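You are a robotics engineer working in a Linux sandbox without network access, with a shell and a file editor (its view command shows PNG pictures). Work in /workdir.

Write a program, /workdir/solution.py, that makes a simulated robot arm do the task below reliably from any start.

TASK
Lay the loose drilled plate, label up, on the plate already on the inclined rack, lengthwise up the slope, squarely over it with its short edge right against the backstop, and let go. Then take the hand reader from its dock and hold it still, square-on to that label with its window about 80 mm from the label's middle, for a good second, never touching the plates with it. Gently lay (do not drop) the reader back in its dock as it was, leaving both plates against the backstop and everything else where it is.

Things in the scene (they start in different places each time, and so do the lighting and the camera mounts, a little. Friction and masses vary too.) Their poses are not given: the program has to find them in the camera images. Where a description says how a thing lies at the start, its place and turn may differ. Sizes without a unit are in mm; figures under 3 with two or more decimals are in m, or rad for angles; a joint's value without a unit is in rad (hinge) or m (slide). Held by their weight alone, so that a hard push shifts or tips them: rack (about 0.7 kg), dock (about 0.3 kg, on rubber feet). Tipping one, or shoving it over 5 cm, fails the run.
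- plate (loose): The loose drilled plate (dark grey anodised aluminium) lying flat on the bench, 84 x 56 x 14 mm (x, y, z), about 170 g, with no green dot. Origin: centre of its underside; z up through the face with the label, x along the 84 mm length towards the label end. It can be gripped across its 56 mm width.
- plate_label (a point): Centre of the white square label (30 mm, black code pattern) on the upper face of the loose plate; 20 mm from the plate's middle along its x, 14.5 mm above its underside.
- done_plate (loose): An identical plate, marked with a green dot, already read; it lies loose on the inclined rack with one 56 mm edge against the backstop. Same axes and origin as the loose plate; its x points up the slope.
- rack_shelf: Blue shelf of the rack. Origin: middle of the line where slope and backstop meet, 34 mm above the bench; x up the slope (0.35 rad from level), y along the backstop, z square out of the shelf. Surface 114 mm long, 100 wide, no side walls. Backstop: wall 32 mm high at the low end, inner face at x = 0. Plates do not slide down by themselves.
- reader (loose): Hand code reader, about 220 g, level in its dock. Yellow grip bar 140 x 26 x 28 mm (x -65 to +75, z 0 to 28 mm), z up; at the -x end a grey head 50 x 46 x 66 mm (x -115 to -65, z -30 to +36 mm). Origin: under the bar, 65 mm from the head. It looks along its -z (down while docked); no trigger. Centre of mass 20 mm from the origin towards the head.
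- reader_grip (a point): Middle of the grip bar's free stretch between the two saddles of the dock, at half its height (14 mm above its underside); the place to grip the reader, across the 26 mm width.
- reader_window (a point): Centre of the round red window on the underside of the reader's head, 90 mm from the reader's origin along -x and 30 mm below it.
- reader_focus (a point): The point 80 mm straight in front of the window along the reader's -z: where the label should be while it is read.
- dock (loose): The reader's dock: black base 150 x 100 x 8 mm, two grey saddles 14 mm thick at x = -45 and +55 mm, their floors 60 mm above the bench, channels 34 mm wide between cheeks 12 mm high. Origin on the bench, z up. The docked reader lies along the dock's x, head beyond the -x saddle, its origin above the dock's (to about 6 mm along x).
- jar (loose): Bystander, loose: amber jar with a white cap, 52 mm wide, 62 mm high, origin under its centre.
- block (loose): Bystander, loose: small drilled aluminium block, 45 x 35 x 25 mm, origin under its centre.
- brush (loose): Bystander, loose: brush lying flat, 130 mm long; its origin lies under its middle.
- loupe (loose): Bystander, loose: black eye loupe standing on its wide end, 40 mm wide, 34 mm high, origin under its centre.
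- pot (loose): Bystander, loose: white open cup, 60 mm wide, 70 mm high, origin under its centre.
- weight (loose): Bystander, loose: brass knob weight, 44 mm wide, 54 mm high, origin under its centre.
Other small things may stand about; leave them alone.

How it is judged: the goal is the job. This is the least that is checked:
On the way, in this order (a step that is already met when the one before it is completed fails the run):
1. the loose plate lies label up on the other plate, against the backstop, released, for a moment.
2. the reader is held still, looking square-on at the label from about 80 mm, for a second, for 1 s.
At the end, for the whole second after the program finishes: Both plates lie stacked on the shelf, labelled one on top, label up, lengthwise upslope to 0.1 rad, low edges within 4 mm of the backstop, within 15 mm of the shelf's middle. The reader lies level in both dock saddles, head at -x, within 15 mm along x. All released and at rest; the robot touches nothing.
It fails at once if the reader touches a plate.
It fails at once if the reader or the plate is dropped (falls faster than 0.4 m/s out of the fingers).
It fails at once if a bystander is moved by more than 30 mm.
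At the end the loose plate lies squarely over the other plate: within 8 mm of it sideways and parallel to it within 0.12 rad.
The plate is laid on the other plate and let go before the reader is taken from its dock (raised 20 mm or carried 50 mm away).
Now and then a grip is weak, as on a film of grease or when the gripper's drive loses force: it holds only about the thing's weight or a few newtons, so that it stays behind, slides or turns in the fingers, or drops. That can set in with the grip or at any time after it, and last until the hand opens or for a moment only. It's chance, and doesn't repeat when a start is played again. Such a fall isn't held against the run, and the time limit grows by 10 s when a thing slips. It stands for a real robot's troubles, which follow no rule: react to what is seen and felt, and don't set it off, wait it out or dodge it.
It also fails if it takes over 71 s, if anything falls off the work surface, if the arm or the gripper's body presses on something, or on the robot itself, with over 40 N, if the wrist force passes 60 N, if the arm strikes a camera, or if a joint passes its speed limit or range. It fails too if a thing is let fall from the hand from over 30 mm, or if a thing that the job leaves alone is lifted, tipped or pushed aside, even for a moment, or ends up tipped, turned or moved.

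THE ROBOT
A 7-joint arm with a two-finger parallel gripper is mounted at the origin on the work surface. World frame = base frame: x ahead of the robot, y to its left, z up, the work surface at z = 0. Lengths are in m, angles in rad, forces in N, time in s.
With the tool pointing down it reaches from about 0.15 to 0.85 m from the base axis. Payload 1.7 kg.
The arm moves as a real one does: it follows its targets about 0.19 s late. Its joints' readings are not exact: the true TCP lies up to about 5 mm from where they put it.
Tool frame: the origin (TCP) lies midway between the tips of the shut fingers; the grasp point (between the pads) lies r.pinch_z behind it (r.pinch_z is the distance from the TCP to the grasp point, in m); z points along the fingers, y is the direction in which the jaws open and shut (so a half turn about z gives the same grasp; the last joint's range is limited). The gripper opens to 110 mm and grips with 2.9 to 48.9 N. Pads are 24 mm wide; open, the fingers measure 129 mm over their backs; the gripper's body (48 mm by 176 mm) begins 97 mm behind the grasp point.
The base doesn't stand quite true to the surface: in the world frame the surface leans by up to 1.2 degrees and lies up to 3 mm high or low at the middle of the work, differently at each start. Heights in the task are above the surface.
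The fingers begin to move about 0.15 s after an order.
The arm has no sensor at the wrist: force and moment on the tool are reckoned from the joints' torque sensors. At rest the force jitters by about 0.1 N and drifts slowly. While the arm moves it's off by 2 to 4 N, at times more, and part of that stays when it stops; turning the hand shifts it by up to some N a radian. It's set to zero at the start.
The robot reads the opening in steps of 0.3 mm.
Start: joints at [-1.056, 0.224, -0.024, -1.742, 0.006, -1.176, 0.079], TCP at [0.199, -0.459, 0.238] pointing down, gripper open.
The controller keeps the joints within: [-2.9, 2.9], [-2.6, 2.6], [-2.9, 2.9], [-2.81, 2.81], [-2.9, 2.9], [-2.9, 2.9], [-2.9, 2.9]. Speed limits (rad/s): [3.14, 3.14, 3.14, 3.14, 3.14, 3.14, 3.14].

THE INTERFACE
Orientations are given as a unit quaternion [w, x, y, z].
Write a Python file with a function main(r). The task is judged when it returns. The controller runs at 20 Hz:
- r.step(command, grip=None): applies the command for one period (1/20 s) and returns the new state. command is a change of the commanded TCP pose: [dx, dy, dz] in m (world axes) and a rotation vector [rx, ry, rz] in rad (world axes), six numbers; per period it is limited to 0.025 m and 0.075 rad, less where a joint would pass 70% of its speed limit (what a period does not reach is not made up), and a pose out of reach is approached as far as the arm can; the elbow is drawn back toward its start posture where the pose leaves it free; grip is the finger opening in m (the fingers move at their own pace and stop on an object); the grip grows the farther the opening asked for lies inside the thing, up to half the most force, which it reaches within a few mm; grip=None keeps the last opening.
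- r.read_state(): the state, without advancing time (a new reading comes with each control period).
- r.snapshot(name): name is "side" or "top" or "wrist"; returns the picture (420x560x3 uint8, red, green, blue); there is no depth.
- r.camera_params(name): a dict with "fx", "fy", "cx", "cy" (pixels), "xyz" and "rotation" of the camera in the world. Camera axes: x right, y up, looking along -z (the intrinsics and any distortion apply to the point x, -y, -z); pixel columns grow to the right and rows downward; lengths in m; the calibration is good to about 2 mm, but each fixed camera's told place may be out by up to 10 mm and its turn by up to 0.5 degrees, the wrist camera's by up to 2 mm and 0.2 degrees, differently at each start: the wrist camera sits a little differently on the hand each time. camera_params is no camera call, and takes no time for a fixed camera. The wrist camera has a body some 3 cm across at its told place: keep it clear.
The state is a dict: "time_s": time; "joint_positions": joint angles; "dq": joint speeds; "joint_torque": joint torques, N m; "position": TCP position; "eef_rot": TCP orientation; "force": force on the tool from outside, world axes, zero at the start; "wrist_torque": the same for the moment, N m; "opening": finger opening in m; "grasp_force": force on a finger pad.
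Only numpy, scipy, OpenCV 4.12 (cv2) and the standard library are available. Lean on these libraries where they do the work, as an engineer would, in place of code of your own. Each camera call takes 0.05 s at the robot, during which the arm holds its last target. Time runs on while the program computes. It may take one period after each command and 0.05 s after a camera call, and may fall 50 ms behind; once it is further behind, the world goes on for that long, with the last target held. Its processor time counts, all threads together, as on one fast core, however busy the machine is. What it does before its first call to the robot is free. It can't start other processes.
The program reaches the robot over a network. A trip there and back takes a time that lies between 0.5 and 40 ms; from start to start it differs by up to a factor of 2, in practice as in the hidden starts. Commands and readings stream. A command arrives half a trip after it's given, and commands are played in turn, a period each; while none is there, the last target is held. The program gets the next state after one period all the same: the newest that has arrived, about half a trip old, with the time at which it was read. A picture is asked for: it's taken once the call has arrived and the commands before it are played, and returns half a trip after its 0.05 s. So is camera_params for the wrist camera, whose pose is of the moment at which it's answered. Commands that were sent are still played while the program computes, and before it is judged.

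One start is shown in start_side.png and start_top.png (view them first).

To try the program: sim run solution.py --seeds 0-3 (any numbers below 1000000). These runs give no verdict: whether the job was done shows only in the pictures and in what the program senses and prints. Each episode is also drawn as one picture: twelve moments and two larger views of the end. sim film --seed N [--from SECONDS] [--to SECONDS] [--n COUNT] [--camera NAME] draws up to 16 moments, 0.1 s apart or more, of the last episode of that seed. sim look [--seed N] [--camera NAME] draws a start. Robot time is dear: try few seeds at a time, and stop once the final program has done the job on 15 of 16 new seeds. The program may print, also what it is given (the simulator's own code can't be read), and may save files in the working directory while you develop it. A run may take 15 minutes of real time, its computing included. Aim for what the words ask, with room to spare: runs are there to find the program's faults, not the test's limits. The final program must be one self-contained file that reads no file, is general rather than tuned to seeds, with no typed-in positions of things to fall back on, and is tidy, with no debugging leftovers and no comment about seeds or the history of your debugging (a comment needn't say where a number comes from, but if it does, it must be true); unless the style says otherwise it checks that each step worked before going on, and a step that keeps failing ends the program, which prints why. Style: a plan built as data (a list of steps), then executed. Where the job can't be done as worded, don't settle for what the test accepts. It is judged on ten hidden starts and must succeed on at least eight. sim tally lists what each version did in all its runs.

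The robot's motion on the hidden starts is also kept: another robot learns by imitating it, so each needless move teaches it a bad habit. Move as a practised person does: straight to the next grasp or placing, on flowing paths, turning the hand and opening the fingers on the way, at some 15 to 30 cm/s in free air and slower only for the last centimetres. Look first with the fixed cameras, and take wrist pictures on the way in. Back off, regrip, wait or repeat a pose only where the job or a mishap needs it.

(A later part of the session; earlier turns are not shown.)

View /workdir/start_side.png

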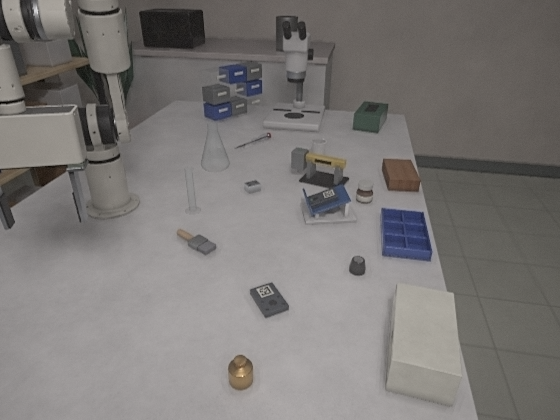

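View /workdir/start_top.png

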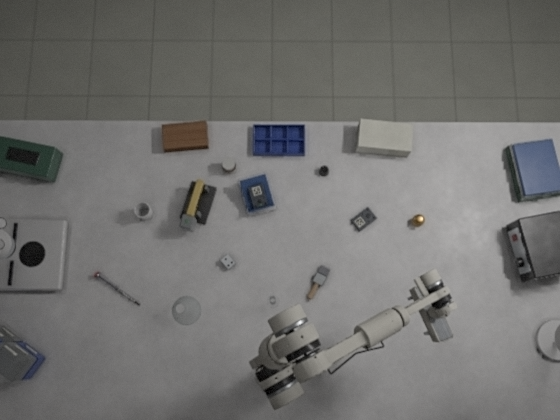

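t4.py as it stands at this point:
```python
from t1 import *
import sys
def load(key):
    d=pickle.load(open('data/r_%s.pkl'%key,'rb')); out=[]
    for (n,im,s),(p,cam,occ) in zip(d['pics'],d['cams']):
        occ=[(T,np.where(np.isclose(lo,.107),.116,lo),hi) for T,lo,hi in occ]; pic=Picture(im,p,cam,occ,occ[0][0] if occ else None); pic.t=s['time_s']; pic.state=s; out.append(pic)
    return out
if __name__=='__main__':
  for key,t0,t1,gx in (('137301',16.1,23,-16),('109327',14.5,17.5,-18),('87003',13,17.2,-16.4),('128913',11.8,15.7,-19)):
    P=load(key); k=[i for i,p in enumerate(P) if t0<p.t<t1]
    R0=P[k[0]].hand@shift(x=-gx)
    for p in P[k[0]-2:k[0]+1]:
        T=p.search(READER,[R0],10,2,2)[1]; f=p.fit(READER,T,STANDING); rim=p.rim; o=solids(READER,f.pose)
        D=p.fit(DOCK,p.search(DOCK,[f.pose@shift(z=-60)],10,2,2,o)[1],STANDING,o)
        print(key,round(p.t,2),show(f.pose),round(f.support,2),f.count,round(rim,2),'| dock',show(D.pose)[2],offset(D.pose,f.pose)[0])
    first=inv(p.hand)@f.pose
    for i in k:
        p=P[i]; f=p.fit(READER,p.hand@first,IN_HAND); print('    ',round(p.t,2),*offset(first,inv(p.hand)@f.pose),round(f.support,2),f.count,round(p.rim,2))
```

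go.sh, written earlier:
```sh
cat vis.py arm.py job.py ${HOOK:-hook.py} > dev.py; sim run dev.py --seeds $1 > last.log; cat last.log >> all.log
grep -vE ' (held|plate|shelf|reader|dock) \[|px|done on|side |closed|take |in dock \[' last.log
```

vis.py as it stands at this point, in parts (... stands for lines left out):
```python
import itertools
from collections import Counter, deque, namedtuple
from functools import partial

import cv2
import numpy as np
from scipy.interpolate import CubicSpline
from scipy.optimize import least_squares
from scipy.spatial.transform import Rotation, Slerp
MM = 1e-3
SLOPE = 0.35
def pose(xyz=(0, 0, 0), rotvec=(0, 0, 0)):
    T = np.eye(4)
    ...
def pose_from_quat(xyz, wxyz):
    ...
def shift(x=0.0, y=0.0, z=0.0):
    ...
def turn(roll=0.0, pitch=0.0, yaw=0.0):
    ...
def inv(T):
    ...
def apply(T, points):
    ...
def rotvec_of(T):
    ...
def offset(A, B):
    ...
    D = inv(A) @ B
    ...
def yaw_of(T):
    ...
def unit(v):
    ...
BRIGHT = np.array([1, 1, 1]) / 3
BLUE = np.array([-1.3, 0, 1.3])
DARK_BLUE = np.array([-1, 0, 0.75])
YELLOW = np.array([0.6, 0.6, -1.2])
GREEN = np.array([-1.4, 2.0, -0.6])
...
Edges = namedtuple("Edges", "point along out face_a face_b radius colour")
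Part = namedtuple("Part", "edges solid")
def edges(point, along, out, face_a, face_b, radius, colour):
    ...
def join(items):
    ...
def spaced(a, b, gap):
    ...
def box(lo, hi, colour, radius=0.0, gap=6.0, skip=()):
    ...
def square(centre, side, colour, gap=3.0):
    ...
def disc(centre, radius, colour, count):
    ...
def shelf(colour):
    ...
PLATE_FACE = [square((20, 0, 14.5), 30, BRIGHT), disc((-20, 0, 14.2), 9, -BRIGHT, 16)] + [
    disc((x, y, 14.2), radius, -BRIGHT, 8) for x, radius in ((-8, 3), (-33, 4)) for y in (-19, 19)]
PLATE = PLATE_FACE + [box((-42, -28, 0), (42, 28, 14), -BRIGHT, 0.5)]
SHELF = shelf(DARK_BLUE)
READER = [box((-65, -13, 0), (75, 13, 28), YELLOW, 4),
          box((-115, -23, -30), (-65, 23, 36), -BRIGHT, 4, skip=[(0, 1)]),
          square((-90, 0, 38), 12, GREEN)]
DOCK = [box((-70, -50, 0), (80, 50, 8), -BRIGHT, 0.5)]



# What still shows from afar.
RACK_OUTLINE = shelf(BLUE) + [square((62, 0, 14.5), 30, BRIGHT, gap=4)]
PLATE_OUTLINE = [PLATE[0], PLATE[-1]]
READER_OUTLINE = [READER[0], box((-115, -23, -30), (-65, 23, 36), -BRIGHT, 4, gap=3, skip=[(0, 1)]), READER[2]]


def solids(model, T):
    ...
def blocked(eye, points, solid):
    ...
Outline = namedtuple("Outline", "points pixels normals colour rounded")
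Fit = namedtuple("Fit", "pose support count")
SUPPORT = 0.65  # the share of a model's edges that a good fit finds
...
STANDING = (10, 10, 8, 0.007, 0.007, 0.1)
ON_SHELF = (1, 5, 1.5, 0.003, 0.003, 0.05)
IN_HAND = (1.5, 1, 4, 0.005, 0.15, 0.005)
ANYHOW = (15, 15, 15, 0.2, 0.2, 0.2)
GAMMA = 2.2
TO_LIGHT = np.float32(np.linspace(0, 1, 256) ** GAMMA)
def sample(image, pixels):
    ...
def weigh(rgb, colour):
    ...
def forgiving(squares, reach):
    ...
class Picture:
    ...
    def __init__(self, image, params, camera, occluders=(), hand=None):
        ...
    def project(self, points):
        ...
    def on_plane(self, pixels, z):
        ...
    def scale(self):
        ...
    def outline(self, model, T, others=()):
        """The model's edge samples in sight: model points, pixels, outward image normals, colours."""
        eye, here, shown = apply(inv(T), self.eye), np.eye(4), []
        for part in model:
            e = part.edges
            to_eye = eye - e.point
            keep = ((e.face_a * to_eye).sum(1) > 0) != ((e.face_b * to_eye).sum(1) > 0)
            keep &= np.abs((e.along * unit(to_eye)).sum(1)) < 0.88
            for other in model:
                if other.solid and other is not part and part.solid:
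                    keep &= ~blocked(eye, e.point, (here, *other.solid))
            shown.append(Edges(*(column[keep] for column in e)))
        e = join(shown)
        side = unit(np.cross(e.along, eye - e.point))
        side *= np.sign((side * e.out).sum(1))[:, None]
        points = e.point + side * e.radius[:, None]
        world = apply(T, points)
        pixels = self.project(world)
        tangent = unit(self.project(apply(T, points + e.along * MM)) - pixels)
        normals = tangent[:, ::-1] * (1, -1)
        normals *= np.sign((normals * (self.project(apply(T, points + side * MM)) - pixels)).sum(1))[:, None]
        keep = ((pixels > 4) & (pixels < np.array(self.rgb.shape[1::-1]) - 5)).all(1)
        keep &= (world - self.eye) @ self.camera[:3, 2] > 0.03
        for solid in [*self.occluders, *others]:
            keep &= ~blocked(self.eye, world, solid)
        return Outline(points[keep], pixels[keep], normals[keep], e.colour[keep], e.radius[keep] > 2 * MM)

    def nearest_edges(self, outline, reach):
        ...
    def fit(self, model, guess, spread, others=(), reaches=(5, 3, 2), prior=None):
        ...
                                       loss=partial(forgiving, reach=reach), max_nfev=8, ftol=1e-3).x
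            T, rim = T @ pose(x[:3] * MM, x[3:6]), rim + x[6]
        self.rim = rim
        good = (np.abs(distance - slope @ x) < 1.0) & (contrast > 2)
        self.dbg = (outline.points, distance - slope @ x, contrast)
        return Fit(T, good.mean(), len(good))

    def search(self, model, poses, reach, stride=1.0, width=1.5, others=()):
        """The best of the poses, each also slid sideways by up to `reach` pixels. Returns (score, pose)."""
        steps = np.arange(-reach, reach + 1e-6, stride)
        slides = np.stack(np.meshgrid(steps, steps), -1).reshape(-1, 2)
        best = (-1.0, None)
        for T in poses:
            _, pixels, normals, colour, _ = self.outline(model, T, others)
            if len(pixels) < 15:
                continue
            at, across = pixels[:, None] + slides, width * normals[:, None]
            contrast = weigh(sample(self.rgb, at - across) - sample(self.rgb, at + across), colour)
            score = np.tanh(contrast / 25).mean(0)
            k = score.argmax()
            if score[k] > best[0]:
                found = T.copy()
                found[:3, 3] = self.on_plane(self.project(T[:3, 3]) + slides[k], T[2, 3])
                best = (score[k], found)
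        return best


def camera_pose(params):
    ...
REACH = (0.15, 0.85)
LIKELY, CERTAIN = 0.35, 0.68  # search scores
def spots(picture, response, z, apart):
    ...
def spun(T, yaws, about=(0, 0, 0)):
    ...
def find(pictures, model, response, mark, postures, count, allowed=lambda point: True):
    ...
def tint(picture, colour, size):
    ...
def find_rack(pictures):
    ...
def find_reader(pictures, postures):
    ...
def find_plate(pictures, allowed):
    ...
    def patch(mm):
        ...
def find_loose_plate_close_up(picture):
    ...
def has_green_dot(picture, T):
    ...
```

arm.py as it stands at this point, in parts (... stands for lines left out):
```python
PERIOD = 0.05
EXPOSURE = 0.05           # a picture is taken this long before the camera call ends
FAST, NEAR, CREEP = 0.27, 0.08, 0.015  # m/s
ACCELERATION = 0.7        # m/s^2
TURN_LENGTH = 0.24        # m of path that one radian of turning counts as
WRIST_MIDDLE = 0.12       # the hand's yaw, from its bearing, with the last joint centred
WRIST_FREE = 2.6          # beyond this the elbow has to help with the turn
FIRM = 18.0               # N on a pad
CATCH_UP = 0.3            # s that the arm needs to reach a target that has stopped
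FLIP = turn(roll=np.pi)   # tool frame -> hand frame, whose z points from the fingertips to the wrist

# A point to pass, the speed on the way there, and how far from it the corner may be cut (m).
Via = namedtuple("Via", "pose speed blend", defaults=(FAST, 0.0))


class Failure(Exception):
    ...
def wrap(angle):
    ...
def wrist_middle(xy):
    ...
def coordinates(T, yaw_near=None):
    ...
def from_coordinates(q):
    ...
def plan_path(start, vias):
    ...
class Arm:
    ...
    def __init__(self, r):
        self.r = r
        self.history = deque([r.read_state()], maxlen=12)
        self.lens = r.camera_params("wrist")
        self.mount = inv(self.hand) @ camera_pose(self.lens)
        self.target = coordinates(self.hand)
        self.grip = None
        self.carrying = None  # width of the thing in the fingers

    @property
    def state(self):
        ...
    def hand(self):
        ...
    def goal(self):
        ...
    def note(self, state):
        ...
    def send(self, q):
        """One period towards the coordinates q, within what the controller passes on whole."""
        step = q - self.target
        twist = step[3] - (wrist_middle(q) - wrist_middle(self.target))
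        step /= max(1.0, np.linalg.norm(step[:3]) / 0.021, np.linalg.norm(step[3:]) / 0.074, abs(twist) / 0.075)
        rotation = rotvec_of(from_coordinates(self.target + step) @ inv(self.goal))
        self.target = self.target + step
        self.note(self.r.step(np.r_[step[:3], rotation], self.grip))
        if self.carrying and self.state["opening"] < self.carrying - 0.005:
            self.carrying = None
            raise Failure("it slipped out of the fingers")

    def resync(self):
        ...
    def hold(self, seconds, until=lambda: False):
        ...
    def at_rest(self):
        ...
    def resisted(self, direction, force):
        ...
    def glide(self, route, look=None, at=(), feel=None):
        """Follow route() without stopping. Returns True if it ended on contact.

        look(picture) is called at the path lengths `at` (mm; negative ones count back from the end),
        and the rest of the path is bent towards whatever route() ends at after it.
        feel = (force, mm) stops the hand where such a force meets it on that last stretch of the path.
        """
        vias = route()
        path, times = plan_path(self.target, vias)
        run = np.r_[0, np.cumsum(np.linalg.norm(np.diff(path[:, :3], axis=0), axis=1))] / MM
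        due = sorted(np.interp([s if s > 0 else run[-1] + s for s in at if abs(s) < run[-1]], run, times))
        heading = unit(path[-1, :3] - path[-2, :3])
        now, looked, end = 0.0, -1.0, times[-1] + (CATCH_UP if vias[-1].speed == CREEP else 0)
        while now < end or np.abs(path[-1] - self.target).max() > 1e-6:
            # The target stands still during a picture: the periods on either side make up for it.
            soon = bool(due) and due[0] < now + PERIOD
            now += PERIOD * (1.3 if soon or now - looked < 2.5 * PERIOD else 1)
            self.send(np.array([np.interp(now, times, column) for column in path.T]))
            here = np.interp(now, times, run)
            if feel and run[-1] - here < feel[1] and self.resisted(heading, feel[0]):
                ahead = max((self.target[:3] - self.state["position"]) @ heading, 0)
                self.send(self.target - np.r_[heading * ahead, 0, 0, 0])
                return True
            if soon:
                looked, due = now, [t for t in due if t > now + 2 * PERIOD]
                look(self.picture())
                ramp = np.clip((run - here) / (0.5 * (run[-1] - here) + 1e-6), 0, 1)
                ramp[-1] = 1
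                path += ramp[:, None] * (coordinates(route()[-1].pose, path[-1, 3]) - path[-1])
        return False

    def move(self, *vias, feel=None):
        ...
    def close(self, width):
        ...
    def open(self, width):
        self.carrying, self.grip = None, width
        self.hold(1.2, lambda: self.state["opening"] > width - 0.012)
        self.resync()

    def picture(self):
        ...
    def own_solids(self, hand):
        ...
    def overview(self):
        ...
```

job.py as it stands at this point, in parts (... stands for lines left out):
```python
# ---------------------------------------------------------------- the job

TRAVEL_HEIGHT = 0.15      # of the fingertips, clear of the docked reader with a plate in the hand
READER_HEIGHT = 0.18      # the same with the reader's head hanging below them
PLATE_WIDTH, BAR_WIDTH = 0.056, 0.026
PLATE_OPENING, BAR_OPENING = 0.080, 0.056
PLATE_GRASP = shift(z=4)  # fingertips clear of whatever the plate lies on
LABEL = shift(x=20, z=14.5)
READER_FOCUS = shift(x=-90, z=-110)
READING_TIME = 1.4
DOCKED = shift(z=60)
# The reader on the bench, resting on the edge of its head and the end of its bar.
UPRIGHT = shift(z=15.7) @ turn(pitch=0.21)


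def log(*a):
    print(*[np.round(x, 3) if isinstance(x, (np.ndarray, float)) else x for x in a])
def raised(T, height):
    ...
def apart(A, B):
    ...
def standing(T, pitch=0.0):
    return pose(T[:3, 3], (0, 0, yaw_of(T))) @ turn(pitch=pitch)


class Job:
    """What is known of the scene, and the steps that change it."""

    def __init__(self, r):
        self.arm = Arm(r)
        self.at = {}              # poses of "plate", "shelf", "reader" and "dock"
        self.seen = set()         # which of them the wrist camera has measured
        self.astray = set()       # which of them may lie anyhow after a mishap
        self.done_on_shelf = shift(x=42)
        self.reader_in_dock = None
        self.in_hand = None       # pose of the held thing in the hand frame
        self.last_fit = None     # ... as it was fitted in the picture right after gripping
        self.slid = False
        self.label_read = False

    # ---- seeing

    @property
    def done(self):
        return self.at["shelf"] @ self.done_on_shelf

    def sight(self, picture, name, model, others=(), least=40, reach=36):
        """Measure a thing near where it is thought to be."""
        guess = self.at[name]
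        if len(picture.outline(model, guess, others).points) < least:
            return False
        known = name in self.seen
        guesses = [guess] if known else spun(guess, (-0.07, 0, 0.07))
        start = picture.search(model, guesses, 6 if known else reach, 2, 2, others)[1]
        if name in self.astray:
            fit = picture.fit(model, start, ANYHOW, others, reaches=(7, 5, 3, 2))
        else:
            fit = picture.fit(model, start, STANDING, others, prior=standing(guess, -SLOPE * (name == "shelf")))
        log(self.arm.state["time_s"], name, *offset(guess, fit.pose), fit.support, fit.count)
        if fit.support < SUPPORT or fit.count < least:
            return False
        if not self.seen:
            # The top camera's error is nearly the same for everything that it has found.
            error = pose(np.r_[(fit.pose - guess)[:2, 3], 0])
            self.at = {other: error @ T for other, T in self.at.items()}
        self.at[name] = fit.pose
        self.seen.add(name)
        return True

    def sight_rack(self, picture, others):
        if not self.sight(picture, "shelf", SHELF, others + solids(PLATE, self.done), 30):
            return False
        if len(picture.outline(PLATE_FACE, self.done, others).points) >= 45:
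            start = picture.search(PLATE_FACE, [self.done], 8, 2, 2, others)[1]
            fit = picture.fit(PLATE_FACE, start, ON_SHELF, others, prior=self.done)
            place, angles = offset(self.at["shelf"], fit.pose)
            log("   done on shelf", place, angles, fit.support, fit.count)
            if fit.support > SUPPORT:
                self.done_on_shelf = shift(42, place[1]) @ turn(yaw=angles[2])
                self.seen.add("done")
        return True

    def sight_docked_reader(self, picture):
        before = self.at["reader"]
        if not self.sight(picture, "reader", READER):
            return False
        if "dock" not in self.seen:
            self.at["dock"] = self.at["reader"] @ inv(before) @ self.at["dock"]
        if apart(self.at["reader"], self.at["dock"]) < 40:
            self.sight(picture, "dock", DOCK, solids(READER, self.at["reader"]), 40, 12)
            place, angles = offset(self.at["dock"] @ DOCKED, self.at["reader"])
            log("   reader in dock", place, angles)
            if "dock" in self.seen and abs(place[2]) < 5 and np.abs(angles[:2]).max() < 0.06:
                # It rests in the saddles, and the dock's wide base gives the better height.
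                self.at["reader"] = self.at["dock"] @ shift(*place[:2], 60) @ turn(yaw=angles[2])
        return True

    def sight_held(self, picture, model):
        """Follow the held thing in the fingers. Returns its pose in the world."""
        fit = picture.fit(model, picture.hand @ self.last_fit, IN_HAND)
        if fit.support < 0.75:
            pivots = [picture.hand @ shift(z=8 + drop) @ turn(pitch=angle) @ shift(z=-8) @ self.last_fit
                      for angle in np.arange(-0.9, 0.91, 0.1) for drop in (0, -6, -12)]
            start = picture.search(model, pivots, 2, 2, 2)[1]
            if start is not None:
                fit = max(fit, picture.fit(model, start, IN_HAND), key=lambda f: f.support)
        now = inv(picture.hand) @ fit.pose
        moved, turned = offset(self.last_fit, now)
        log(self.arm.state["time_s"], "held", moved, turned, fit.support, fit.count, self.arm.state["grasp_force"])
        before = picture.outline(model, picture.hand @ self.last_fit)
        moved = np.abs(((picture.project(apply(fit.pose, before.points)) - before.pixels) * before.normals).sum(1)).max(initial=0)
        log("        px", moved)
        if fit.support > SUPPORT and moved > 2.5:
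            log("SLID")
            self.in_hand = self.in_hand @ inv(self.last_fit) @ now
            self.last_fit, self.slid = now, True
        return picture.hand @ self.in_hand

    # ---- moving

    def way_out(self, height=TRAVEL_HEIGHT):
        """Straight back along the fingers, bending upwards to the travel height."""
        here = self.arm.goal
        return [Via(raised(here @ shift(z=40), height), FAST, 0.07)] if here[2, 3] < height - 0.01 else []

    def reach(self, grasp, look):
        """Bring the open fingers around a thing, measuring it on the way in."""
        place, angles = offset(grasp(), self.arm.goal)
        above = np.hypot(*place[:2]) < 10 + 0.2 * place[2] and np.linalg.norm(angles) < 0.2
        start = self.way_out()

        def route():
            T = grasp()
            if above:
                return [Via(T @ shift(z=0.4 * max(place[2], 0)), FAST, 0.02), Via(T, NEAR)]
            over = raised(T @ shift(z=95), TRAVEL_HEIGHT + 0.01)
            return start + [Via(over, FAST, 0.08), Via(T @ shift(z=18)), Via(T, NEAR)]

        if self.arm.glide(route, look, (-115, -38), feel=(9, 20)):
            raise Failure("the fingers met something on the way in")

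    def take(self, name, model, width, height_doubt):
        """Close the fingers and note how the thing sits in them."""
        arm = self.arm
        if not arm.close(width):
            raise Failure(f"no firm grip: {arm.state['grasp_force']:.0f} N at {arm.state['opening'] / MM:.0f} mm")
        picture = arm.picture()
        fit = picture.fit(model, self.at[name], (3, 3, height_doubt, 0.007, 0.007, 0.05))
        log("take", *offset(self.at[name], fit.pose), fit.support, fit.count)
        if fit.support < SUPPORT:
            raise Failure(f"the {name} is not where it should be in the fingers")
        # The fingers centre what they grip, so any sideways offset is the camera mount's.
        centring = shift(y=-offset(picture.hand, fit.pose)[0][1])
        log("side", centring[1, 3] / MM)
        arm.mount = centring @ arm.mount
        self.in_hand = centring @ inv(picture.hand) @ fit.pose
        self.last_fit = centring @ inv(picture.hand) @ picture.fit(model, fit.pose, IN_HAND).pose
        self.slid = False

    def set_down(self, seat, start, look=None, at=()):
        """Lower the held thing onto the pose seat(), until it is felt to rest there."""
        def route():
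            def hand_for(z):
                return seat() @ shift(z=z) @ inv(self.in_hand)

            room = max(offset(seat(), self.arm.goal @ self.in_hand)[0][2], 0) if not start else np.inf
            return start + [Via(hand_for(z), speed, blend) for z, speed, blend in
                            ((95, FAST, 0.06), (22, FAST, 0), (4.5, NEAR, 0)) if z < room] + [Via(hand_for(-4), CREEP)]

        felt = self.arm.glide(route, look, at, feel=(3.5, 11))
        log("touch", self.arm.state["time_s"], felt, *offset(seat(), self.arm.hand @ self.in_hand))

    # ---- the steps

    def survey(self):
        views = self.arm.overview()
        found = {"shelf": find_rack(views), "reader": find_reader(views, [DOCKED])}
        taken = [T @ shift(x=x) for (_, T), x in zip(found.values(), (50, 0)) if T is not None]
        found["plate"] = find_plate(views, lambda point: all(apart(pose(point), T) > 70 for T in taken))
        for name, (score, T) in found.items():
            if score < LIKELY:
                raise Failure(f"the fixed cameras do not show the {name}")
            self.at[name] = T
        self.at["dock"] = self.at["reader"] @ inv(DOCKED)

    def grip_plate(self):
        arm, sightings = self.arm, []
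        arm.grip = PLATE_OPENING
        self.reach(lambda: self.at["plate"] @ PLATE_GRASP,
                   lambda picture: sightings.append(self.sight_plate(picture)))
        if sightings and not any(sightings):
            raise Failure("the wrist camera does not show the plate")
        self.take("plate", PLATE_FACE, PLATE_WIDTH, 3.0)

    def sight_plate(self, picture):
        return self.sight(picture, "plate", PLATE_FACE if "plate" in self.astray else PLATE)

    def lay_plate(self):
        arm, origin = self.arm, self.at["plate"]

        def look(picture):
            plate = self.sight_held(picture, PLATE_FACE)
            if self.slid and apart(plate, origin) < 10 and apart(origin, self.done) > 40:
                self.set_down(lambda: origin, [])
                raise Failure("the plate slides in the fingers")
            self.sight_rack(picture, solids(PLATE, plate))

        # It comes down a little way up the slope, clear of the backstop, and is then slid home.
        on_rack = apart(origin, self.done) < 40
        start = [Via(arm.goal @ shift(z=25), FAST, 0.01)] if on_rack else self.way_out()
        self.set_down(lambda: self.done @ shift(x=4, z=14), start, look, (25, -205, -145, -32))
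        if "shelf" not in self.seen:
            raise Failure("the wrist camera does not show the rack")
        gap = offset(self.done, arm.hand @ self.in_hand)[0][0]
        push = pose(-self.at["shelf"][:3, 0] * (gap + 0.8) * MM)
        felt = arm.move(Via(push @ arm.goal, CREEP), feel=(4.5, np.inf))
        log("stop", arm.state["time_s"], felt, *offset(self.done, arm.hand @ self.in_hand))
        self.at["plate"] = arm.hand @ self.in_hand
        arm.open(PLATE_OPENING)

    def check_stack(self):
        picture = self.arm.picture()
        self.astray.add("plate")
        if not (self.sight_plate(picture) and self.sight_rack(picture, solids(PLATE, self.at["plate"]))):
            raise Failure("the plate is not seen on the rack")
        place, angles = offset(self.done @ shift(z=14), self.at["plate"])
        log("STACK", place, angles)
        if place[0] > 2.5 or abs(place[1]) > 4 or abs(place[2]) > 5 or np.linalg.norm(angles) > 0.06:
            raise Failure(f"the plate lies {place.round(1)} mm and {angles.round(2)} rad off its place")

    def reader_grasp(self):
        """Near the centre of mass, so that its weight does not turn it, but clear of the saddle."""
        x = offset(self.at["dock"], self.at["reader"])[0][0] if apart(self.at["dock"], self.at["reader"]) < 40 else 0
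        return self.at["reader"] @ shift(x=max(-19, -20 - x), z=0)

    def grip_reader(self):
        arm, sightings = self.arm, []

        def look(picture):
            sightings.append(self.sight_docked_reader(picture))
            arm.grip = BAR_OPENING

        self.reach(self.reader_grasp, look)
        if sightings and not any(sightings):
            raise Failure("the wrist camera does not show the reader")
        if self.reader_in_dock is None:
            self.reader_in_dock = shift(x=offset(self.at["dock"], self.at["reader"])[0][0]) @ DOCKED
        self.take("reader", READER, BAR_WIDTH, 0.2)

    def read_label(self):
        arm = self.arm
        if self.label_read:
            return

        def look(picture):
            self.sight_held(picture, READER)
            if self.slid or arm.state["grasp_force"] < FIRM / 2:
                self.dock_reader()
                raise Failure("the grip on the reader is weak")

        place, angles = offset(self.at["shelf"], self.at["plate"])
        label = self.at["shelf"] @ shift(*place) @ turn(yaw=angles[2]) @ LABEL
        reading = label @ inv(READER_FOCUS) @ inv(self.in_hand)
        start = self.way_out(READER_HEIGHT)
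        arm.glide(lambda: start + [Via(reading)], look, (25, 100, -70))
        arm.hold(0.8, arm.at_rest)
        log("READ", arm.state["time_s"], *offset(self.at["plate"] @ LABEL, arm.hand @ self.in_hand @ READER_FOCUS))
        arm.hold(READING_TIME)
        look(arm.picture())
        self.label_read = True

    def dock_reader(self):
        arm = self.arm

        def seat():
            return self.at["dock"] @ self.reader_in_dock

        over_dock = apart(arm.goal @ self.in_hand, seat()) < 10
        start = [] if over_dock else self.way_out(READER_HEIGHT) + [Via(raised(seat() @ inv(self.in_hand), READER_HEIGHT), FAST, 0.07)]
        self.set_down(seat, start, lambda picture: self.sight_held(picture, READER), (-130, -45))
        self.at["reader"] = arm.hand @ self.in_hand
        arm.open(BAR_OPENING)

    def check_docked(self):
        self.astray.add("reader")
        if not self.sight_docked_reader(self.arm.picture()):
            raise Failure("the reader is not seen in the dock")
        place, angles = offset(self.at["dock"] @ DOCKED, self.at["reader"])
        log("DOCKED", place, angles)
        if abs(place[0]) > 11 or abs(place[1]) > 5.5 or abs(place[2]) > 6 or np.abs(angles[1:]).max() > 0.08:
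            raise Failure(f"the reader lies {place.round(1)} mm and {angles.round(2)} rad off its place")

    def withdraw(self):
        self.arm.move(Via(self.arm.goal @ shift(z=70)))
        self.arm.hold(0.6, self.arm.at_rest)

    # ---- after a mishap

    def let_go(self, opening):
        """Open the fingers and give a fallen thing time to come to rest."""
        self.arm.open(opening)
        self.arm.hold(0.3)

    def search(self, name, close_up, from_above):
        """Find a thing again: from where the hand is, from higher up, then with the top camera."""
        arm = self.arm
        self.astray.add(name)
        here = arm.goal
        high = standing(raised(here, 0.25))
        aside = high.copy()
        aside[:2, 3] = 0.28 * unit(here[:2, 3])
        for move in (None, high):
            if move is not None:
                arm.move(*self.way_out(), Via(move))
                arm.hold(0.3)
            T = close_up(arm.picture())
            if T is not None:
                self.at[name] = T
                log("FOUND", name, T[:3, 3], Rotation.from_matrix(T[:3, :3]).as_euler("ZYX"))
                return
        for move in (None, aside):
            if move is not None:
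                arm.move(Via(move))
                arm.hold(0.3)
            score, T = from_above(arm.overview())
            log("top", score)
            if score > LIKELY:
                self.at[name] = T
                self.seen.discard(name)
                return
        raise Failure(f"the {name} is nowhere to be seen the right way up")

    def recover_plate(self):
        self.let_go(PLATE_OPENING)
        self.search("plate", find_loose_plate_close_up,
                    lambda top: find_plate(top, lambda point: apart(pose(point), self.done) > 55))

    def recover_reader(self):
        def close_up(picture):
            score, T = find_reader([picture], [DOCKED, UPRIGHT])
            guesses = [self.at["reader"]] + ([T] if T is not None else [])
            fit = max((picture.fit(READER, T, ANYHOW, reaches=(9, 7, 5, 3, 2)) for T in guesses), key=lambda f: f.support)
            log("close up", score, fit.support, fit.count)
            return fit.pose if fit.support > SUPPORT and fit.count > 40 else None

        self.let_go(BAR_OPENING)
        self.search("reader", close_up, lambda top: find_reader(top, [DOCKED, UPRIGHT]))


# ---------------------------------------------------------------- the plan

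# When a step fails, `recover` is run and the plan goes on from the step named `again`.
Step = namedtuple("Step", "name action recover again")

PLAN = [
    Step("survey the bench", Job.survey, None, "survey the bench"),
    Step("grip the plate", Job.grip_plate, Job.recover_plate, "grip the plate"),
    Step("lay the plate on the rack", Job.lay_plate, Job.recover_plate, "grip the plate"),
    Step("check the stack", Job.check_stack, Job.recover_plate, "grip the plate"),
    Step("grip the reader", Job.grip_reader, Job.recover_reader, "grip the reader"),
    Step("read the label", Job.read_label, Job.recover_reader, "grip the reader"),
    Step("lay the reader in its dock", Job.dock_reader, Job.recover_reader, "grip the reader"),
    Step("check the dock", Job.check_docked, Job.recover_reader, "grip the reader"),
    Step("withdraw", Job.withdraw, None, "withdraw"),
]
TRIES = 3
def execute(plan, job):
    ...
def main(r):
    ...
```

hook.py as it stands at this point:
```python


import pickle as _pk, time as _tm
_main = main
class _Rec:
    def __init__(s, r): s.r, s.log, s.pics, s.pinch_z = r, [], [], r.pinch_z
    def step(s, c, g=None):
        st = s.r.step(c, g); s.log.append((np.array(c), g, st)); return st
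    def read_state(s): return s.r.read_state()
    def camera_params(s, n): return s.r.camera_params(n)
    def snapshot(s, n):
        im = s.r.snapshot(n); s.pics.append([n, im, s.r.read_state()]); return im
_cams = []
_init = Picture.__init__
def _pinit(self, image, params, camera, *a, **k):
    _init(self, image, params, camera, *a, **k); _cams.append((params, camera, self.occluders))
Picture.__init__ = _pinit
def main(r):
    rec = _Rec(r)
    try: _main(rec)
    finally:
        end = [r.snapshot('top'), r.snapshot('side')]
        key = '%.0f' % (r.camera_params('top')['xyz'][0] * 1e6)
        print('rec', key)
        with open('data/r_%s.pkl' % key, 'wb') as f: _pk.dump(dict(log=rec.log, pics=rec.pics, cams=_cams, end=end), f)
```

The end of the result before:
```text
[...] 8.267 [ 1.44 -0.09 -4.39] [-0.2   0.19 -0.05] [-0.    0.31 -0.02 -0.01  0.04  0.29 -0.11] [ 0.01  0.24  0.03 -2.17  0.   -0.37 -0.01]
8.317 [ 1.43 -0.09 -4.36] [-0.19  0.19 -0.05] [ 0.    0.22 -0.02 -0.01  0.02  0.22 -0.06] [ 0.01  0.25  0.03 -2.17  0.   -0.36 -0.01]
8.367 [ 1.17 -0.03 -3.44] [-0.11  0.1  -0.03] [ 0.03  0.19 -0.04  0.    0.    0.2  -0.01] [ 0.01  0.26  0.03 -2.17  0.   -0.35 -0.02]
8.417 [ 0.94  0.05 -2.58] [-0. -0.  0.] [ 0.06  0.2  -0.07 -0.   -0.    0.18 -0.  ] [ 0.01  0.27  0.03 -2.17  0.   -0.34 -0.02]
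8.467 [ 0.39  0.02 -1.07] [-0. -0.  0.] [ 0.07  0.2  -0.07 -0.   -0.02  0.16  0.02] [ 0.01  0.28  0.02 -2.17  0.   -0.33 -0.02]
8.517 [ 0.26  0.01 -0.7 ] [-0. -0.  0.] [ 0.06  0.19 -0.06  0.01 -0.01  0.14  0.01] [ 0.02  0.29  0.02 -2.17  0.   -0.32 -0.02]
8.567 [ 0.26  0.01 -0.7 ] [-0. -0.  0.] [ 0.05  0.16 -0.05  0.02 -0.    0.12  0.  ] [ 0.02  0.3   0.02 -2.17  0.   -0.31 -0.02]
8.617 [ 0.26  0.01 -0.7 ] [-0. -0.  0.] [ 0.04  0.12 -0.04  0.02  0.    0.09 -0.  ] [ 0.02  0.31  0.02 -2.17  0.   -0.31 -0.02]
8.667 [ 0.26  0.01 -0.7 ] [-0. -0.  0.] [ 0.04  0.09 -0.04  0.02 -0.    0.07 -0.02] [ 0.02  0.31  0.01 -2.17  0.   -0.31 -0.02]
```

```bash
cd /workdir; cat > t8.py <<'E'
from t4 import *
for key in '137301 109327 87003 128913 114740 169728 77903'.split():
    P=[p for p in load(key) if p.hand is not None][:3]; G=P[2].hand@shift(z=-4); o=[]
    for p in P:
        for m in (PLATE,PLATE_FACE):
            f=p.fit(m,p.search(m,[G],8,1,1.5)[1],STANDING,prior=pose(G[:3,3],(0,0,yaw_of(G)))); o.append('%5.1f'%offset(G,f.pose)[0][2])
        o.append('|')
    L=pickle.load(open('data/r_%s.pkl'%key,'rb'))['log']
    print(key,*o,'Fz',np.array([s['force'][2] for c,g,s in L if P[2].t-.7<s['time_s']<P[2].t]).round(0))
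import glob
K=dict(map(str.split,open('data/keys.txt'))); o=[]
for s,k in K.items():
    P=[Picture(*x,camera_pose(x[1])) for x in (pickle.load(open('data/%s_%s.pkl'%(n,k),'rb')) for n in ('top','side'))]
    T=find_rack(P)[1]@shift(42); D=find_reader(P,[shift(z=60)])[1]
    o.append((round(np.hypot(*T[:2,3]),3),s,round(yaw_of(T)-np.arctan2(T[1,3],T[0,3]),2),round(np.hypot(*D[:2,3]),3)))
for x in sorted(o): print(*x,end=' ; ')
E
python3 t8.py
```

```text
137301   2.1   3.1 |  -0.5  -0.1 |   1.6   1.9 | Fz [1. 2. 2. 2. 1. 1. 2. 2. 2. 2. 3. 2. 3.]
109327   1.4   1.7 |  -0.5  -0.2 |   1.5   1.3 | Fz [2. 2. 1. 1. 1. 1. 1. 1. 1. 1. 1. 3. 2.]
87003   0.3   0.8 |  -0.7  -0.5 |  -1.8  -1.3 | Fz [ 1.  0.  0.  0.  1.  1.  1.  0. -0. -0.  0.  0.  1.]
128913  -1.7  -1.1 |  -0.8  -0.3 |  -1.5  -1.1 | Fz [1. 2. 2. 3. 2. 2. 2. 2. 2. 2. 2. 5. 5.]
114740   0.6   0.4 |  -1.5  -1.4 |   1.3   1.2 | Fz [2. 2. 2. 3. 2. 2. 2. 2. 5. 3. 4. 6. 6.]
169728  -1.5  -2.6 |  -0.6  -1.6 |  -0.5  -0.8 | Fz [3. 2. 1. 2. 1. 1. 1. 1. 1. 2. 1. 1. 3.]
77903   1.2   1.4 |  -0.9  -0.4 |   0.4   1.0 | Fz [2. 2. 2. 2. 2. 2. 3. 3. 3. 3. 3. 5. 5.]
0.483 105 -0.19 0.7 ; 0.524 109 0.35 0.586 ; 0.524 110 0.5 0.659 ; 0.533 121 -0.39 0.651 ; 0.544 127 0.8 0.633 ; 0.546 122 0.11 0.544 ; 0.566 111 0.71 0.519 ; 0.58 120 -0.38 0.621 ; 0.588 113 -0.05 0.639 ; 0.589 103 0.79 0.593 ; 0.592 101 0.55 0.67 ; 0.599 104 -0.92 0.594 ; 0.601 126 -0.05 0.581 ; 0.603 108 0.5 0.582 ; 0.603 117 -0.44 0.595 ; 0.605 119 -0.41 0.698 ; 0.606 125 -0.12 0.61 ; 0.618 115 0.09 0.643 ; 0.624 114 0.3 0.691 ; 0.654 116 0.85 0.589 ; 0.658 102 0.03 0.637 ; 0.659 106 0.54 0.644 ; 0.666 107 0.56 0.566 ; 0.67 118 -0.7 0.531 ; 0.681 100 0.37 0.626 ; 0.684 112 -0.85 0.525 ; 0.694 124 -0.02 0.676 ; 0.715 123 -0.62 0.629 ;
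```

```bash
cd /workdir; python3 - <<'E'
def rep(s,a,b):
    assert a in s,a
    return s.replace(a,b)
s=open('vis.py').read()
s=rep(s,"# What still shows from afar.",'''# In the fingers the head is out of sight, and the bar's ends tell more than its sides.
READER_BAR = [box((-65, -13, 0), (75, 13, 28), YELLOW, 4, gap=12), Part(None, READER[1].solid)]

# What still shows from afar.''')
s=rep(s,'''        for part in model:
            e = part.edges
''','''        for part in model:
            if (e := part.edges) is None:
                continue
''')
open('vis.py','w').write(s)

s=open('arm.py').read()
s=rep(s,"FIRM = 18.0               # N on a pad\n","FIRM, WEAK = 18.0, 14.0   # N on a pad\nBUMP = 13.0               # N against the hand's motion that means it has hit something\n")
s=rep(s,"        self.carrying = None  # width of the thing in the fingers\n","        self.carrying = None  # width of the thing in the fingers\n        self.wary = None      # tells whether a weak grip is a reason to break off\n")
a=s.index("        if self.carrying and self.state"); b=s.index("    def hold")
s=s[:a]+'''        if self.carrying and self.state["opening"] < self.carrying - 0.004:
            self.carrying, self.grip = None, self.carrying + 0.024
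            self.abort("it slipped out of the fingers")
        if self.carrying and self.wary and self.state["grasp_force"] < WEAK and self.wary():
            self.abort("the grip has gone weak")

    def halt(self, direction):
        """Take back what has been commanded in a direction and not yet travelled."""
        ahead = max((self.target[:3] - self.state["position"]) @ direction, 0)
        q = self.target - np.r_[direction * ahead, 0, 0, 0]
        while np.abs(q - self.target).max() > 1e-6:
            self.send(q)

    def abort(self, why):
        self.wary = None
        lead = unit(self.target[:3] - self.state["position"])
        if abs(lead[2]) > 0.7:
            self.halt(lead)
        raise Failure(why)

    def resync(self):
        """The controller drops what a period cannot reach; at rest that shows, and the target is put right."""
        place, angles = offset(self.goal, self.hand)
        lost = self.at_rest() and (np.linalg.norm(place) > 2.5 or np.linalg.norm(angles) > 0.008)
        if lost:
            log("RESYNC", place, angles)
            self.target = coordinates(self.hand, self.target[3])
        return lost

'''+s[b:]
a=s.index("        now, looked, end ="); b=s.index("            if soon:\n")
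s=s[:a]+'''        end = times[-1] + (CATCH_UP if vias[-1].speed == CREEP else 0)
        now, looked, pace = 0.0, -1.0, 1.0
        while now < end or np.abs(path[-1] - self.target).max() > 1e-6:
            # Ease off while a joint runs fast. Otherwise, as the target stands still during
            # a picture, let the periods on either side of it make up for that.
            fastest = np.abs(self.state["dq"]).max()
            pace = np.clip(pace * (1.2 / max(fastest, 0.6)) ** 0.3, 0.4, 1)
            soon = bool(due) and due[0] < now + PERIOD
            now += PERIOD * (1.3 if (soon or now - looked < 2.5 * PERIOD) and fastest < 0.75 else pace)
            self.send(np.array([np.interp(now, times, column) for column in path.T]))
            here = np.interp(now, times, run)
            if feel and run[-1] - here < feel[1] and self.resisted(heading, feel[0]):
                self.halt(heading)
                return True
            if self.resisted(lead := unit(self.target[:3] - self.state["position"]), BUMP):
                self.halt(lead)
                self.abort("the hand bumped into something")
'''+s[b:]
s=rep(s,"self.carrying, self.grip = None, width\n","self.carrying, self.wary, self.grip = None, None, width\n")
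open('arm.py','w').write(s)

s=open('job.py').read()
s=rep(s,"PLATE_GRASP = shift(z=4)  # fingertips clear of whatever the plate lies on\n","")
s=rep(s,"READING_TIME = 1.4","READING_TIME = 1.4\nGINGERLY = 0.04           # m/s, for lowering a thing that may slip out")
a=s.index("    def sight(self"); b=s.index("    def sight_rack")
s=s[:a]+'''    def sight(self, picture, name, model, others=(), least=40, reach=36):
        """Measure a thing near where it is thought to be."""
        guess = self.at[name]
        if len(picture.outline(model, guess, others).points) < least:
            return False
        known = name in self.seen
        guesses = [guess] if known else spun(guess, (-0.06, 0, 0.06))
        start = picture.search(model, guesses, 8 if known else reach, 2, 2, others)[1]
        pitch = -SLOPE if guess[2, 0] > SLOPE / 2 else 0
        fit = picture.fit(model, start, STANDING, others, (6, 4, 3, 2), prior=standing(guess, pitch))
        if name in self.astray:
            askew = picture.fit(model, start, ANYHOW, others, (7, 5, 3, 2))
            if askew.support > fit.support + 0.08 or np.linalg.norm(offset(fit.pose, askew.pose)[1]) > 0.12:
                fit = max(fit, askew, key=lambda f: f.support)
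        log(self.arm.state["time_s"], name, *offset(guess, fit.pose), fit.support, fit.count)
        if fit.support < SUPPORT or fit.count < least:
            return False
        if not self.seen:
            # The top camera's error is nearly the same for everything that it has found.
            error = pose(np.r_[(fit.pose - guess)[:2, 3], 0])
            self.at = {other: error @ T for other, T in self.at.items()}
        self.at[name] = fit.pose
        self.seen.add(name)
        return True

    def sight_plate(self, picture):
        return self.sight(picture, "plate", PLATE_FACE if "plate" in self.astray else PLATE)

'''+s[b:]
a=s.index("    def sight_held"); b=s.index("    # ---- moving")
s=s[:a]+'''    def sight_held(self, picture, model):
        """Follow the held thing in the fingers. Returns its pose in the world."""
        expected = picture.hand @ self.last_fit
        fit = picture.fit(model, expected, IN_HAND, reaches=(8, 5, 3, 2))
        if fit.support < 0.82:
            pivots = [picture.hand @ shift(z=8 - drop) @ turn(pitch=angle) @ shift(z=-8) @ self.last_fit
                      for angle in np.linspace(-0.9, 0.9, 13) for drop in (0, 5, 10, 16)]
            start = picture.search(model, pivots, 0, 1, 4)[1]
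            if start is not None:
                fit = max(fit, picture.fit(model, start, IN_HAND, reaches=(10, 7, 5, 3, 2)), key=lambda f: f.support)
        before = picture.outline(model, expected)
        moved = np.abs(((picture.project(apply(fit.pose, before.points)) - before.pixels) * before.normals).sum(1))
        log(self.arm.state["time_s"], "held", *offset(expected, fit.pose), fit.support, fit.count, self.arm.state["grasp_force"], moved.max(initial=0))
        if fit.support > SUPPORT and moved.max(initial=0) > 3:
            log("SLID", self.arm.state["time_s"], *offset(expected, fit.pose))
            self.in_hand = self.in_hand @ inv(expected) @ fit.pose
            self.last_fit, self.slid = inv(picture.hand) @ fit.pose, True
        return picture.hand @ self.in_hand

'''+s[b:]
a=s.index("    def set_down"); b=s.index("    # ---- the steps")
s=s[:a]+'''    def set_down(self, seat, start, height, look=None, at=(), speed=FAST):
        """From `height` mm above the pose seat(), lower the held thing until it is felt to rest there."""
        stages = [(height, speed, 0.6 * height * MM)] + [
            (z, min(speed, most), 0) for z, most in ((22, FAST), (4.5, NEAR), (-4, CREEP)) if z < height]

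        def route():
            return start + [Via(seat() @ shift(z=z) @ inv(self.in_hand), *how) for z, *how in stages]

        felt = self.arm.glide(route, look, at, feel=(3.5, 11))
        log("touch", self.arm.state["time_s"], felt, *offset(seat(), self.arm.hand @ self.in_hand))

'''+s[b:]
a=s.index("    def grip_plate"); b=s.index('        if "shelf" not in self.seen')
s=s[:a]+'''    def plate_grasp(self):
        """The fingertips stay clear of what the plate lies on. Tilting the hand over a rack near the base
        would straighten the wrist, so there part of the tilt is taken at the grip instead."""
        pitch = np.interp(np.hypot(*self.done[:2, 3]), (0.46, 0.55), (0.17, 0))
        return self.at["plate"] @ shift(z=4 + 9 * pitch) @ turn(pitch=pitch)

    def grip_plate(self):
        sightings = []
        self.arm.grip = PLATE_OPENING
        self.reach(self.plate_grasp, lambda picture: sightings.append(self.sight_plate(picture)))
        if sightings and not any(sightings):
            raise Failure("the wrist camera does not show the plate")
        self.take("plate", PLATE_FACE, PLATE_WIDTH, 3.0)

    def lay_plate(self):
        arm = self.arm
        on_rack = apart(self.at["plate"], self.done) < 60
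        arm.wary = lambda: not on_rack and apart(arm.hand @ self.in_hand, self.at["plate"]) < 12

        def look(picture):
            plate = self.sight_held(picture, PLATE_FACE)
            if self.slid and arm.wary():
                arm.abort("the plate slides in the fingers")
            self.sight_rack(picture, solids(PLATE, plate))

        # It comes down a little way up the slope, clear of the backstop, and is then slid home.
        start = [Via(arm.goal @ shift(z=28), FAST, 0.01)] if on_rack else self.way_out()
        self.set_down(lambda: self.done @ shift(x=4, z=14), start, 28 if on_rack else 95, look, (25, -205, -145, -32))
'''+s[b:]
s=rep(s,'self.take("reader", READER,','self.take("reader", READER_BAR,')
s=rep(s,"shift(x=max(-19, -20 - x), z=0)","shift(x=max(-19, -20 - x))")
a=s.index("    def read_label"); b=s.index("    def check_docked")
s=s[:a]+'''    def read_label(self):
        arm = self.arm
        if self.label_read:
            return

        def look(picture):
            self.sight_held(picture, READER_BAR)
            if self.slid:
                arm.abort("the reader slides in the fingers")

        reading = Via(self.at["plate"] @ LABEL @ inv(READER_FOCUS) @ inv(self.in_hand))
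        start = self.way_out(READER_HEIGHT)
        arm.wary = lambda: True
        arm.glide(lambda: start + [reading], look, (25, 100, -70))
        arm.hold(0.8, arm.at_rest)
        if arm.resync():
            arm.move(reading)
            arm.hold(0.8, arm.at_rest)
        log("READ", arm.state["time_s"], *offset(self.at["plate"] @ LABEL, arm.hand @ self.in_hand @ READER_FOCUS))
        arm.hold(READING_TIME)
        look(arm.picture())
        arm.wary, self.label_read = None, True

    def reader_seat(self):
        return self.at["dock"] @ self.reader_in_dock

    def dock_reader(self):
        arm = self.arm
        self.set_down(self.reader_seat, self.way_out(READER_HEIGHT), 120,
                      lambda picture: self.sight_held(picture, READER_BAR), (-140, -45))
        self.at["reader"] = arm.hand @ self.in_hand
        arm.open(BAR_OPENING)

'''+s[b:]
a=s.index("    def let_go"); b=s.index("    def search")
s=s[:a]+'''    def put_back(self, model, seat):
        """Lower a thing that is still in the fingers onto a seat below it. It may yet slip out."""
        with suppress(Failure):
            self.arm.hold(0.25)
            height = offset(seat, self.sight_held(self.arm.picture(), model))[0][2]
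            log("put back", height)
            if height > 2.5:
                self.set_down(lambda: seat, [], height, speed=GINGERLY if height < 45 else NEAR)

    def let_go(self, opening):
        """Open the fingers and give a fallen thing time to come to rest."""
        self.arm.open(opening)
        self.arm.hold(0.3)

'''+s[b:]
s=rep(s,'''    def recover_plate(self):
''','''    def recover_plate(self):
        arm = self.arm
        arm.wary = None
        if arm.carrying and self.in_hand is not None:
            plate = arm.hand @ self.in_hand
            self.put_back(PLATE_FACE, min(self.at["plate"], self.done @ shift(x=4, z=14), key=lambda T: apart(T, plate)))
''')
s=rep(s,'''        self.let_go(BAR_OPENING)
''','''        arm = self.arm
        arm.wary = None
        if arm.carrying and self.in_hand is not None:
            if apart(arm.hand @ self.in_hand, self.at["reader"]) < 12:
                self.put_back(READER_BAR, self.at["reader"])
            else:
                with suppress(Failure):
                    self.dock_reader()
        self.let_go(BAR_OPENING)
''')
s=rep(s,'''        arm = self.arm
        if not arm.close(width):''','''        arm, self.in_hand = self.arm, None
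        if not arm.close(width):''')
s=rep(s,'''            fit = max((picture.fit(READER, T, ANYHOW, reaches=(9, 7, 5, 3, 2)) for T in guesses), key=lambda f: f.support)
''','''            fit = max((picture.fit(READER, T, ANYHOW, reaches=(9, 7, 5, 3, 2)) for T in guesses), key=lambda f: f.support)
''')
s=rep(s,'''                self.at[name] = T
                log("FOUND"''','''                self.at[name] = T
                self.seen.add(name)
                sight(picture)
                T = self.at[name]
                log("FOUND"''')
s=rep(s,"T = close_up(arm.picture())","T = close_up(picture := arm.picture())")
s=rep(s,"def search(self, name, close_up, from_above)","def search(self, name, close_up, sight, from_above)")
s=rep(s,'find_loose_plate_close_up,\n','find_loose_plate_close_up, self.sight_plate,\n')
s=rep(s,'"reader", close_up, lambda','"reader", close_up, self.sight_docked_reader, lambda')
s=rep(s,'''    Step("check the dock", Job.check_docked, Job.recover_reader, "grip the reader"),
    Step("withdraw", Job.withdraw, None, "withdraw"),
''','''    Step("withdraw", Job.withdraw, None, "withdraw"),
    Step("check the dock", Job.check_docked, Job.recover_reader, "grip the reader"),
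''')
open('job.py','w').write(s)
s=open('hook.py').read()
s=rep(s,"key = '%.0f' % (r.camera_params('top')['xyz'][0] * 1e6)","key = '%.0f_%d' % (r.camera_params('top')['xyz'][0] * 1e6, len(rec.log))\n        _summary(rec)")
s=rep(s,"def main(r):",'''def _summary(rec):
    ev, on = [], False
    for c, g, s in rec.log:
        shut = g is not None and (abs(g - .041) < 1e-6 or abs(g - .011) < 1e-6)
        on = shut and (on or s['grasp_force'] > 20)
        if on and s['grasp_force'] < 20: ev.append((round(s['time_s'], 2), round(s['grasp_force'], 1), round(s['opening'] * 1000, 1)))
    if ev: print('LOWFORCE', len(ev), ev[:4], ev[-3:])
def main(r):''')
open('hook.py','w').write(s)
E
sed -i 's/^from functools import partial/from contextlib import suppress\nfrom functools import partial/' vis.py; bash go.sh 3,105,116,127,8,9
```

```text
seed 3: ran (23.6 s, 0.27 s of it while the program computed)
  peaks (forces smoothed over 0.04 s; joint_speed as a share of its limit): {'wrist_N': 11.42, 'joint_speed': 0.46}
  printed:
    SLID 7.225 [ 1.000e-03  2.000e-02 -2.361e+00] [ 0.    -0.01  -0.003]
    touch 9.192 True [ 1.127 -0.496 -1.22 ] [-0.    -0.003 -0.   ]
    stop 9.942 False [-0.791 -0.294 13.43 ] [-0.    -0.002  0.   ]
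    STACK [-0.641  0.284 -0.298] [-0.002  0.    -0.   ]
    READ 16.233 [ 0.095 -1.163  0.368] [-0.001  0.     0.   ]
    touch 20.683 True [ 0.392 -0.421  0.205] [-0.    -0.001 -0.   ]
    DOCKED [ 2.137 -1.083 -0.   ] [ 0.    -0.    -0.003]
    Done: the plate is stacked and read, and the reader is back in its dock.
    rec 87003_403
seed 105: ran (20.26 s, 0.33 s of it while the program computed)
  peaks (forces smoothed over 0.04 s; joint_speed as a share of its limit): {'wrist_N': 13.71, 'joint_speed': 0.32}
  printed:
    touch 7.725 True [ 0.935 -0.325 -0.083] [-0.001 -0.002  0.001]
    stop 8.475 False [-0.724 -0.061 14.594] [ 0.    -0.002  0.001]
    STACK [0.388 0.1   0.354] [ 0.     0.003 -0.001]
    READ 13.65 [ 0.602  0.224 -0.081] [0. 0. 0.]
    touch 17.375 True [ 0.363 -0.177  0.719] [ 0.    -0.001  0.   ]
    DOCKED [2.346 0.023 0.   ] [0.    0.    0.003]
    Done: the plate is stacked and read, and the reader is back in its dock.
    rec 131095_339
seed 116: ran (23.01 s, 0.31 s of it while the program computed)
  peaks (forces smoothed over 0.04 s; joint_speed as a share of its limit): {'wrist_N': 10.34, 'joint_speed': 0.43}
  printed:
    touch 9.3 True [ 0.709 -0.629  0.232] [-0.001 -0.002  0.   ]
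    stop 10.0 False [-0.474  0.247 14.353] [ 0.001 -0.002  0.   ]
    STACK [-0.49   0.342 -0.137] [ 0.004  0.008 -0.001]
    READ 15.908 [0.596 0.82  0.633] [-0. -0.  0.]
    touch 20.1 True [ 0.377 -0.552  0.435] [-0.001 -0.002  0.   ]
    DOCKED [ 3.17  -0.052  0.   ] [-0.     0.    -0.004]
    Done: the plate is stacked and read, and the reader is back in its dock.
    rec 130347_392
seed 127: ran (25.77 s, 0.38 s of it while the program computed)
  peaks (forces smoothed over 0.04 s; joint_speed as a share of its limit): {'wrist_N': 14.14, 'joint_speed': 0.53}
  printed:
    touch 8.425 True [ 0.777 -0.417  0.94 ] [-0.002 -0.001  0.001]
    stop 9.175 False [-0.079  0.066 14.964] [-0.    -0.002  0.001]
    STACK [-0.716  0.751 -0.143] [ 0.005  0.006 -0.007]
    READ 17.517 [0.601 1.21  0.085] [ 0.    -0.001 -0.001]
    touch 22.9 True [ 0.144 -0.011  0.138] [-0.    -0.001  0.   ]
    DOCKED [0.666 0.649 0.   ] [-0.     0.    -0.001]
    Done: the plate is stacked and read, and the reader is back in its dock.
    rec 97518_448
seed 8: ran (26.06 s, 0.28 s of it while the program computed)
  peaks (forces smoothed over 0.04 s; joint_speed as a share of its limit): {'wrist_N': 9.09, 'joint_speed': 0.29}
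  printed:
    touch 8.383 True [ 0.807 -0.234  1.167] [-0.    -0.002  0.001]
    stop 9.133 False [-1.239 -0.295 16.314] [ 0.    -0.002  0.   ]
    STACK [ 0.227 -0.179  0.494] [ 0.008  0.007 -0.006]
    READ 17.642 [ 0.171 -1.739  0.576] [-0.001 -0.001  0.   ]
    touch 23.117 True [ 0.34  -0.446  0.84 ] [-0.    -0.002 -0.   ]
    DOCKED [ 3.204 -1.349  0.   ] [-0.    -0.    -0.003]
    Done: the plate is stacked and read, and the reader is back in its dock.
    rec 150710_448
seed 9: ran (30.09 s, 0.47 s of it while the program computed)
  peaks (forces smoothed over 0.04 s; joint_speed as a share of its limit): {'wrist_N': 12.61, 'joint_speed': 0.3}
  printed:
    touch 9.925 True [ 0.557 -0.745  0.026] [-0.001 -0.002  0.   ]
    stop 10.625 False [-0.188 -0.296 14.381] [-0.    -0.002  0.001]
    STACK [ 0.695 -0.032  1.017] [ 0.008  0.001 -0.003]
    SLID 14.683 [-0.733  0.057  2.951] [ 0.     0.032 -0.   ]
    14.8 s: could not read the label: the reader slides in the fingers
    put back 16.403
    touch 15.917 True [ 0.132 -0.281  4.044] [-0.    -0.001 -0.   ]
    close up 0.9084516 1.0 58
    SLID 17.967 [ 0.216  0.013 -6.885] [0.    0.013 0.003]
    18.1 s: could not read the label: the reader slides in the fingers
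    SLID 18.4 [ 0.583 -0.108 -8.415] [ 0.    -0.01   0.003]
    put back -0.512
    close up 0.84111595 0.984 62
    READ 22.85 [0.449 0.618 0.243] [ 0.001 -0.     0.   ]
    touch 27.192 True [ 0.375 -0.377  0.807] [-0.001 -0.002  0.   ]
    DOCKED [-1.631 -0.632  0.   ] [-0.     0.    -0.003]
    Done: the plate is stacked and read, and the reader is back in its dock.
    LOWFORCE 13 [(17.64, 18.6, 26.1), (17.69, 17.2, 26.1), (17.74, 17.0, 26.1), (17.79, 17.0, 26.1)] [(18.22, 17.0, 25.7), (18.27, 17.0, 25.7), (18.32, 17.0, 26.1)]
    rec 145691_517
seed 3 drawn, picture: /workdir/pics/film_94_3.png
seed 8 drawn, picture: /workdir/pics/film_94_8.png
seed 9 drawn, picture: /workdir/pics/film_94_9.png
seed 105 drawn, picture: /workdir/pics/film_94_105.png
seed 116 drawn, picture: /workdir/pics/film_94_116.png
seed 127 drawn, picture: /workdir/pics/film_94_127.png
6 run
```

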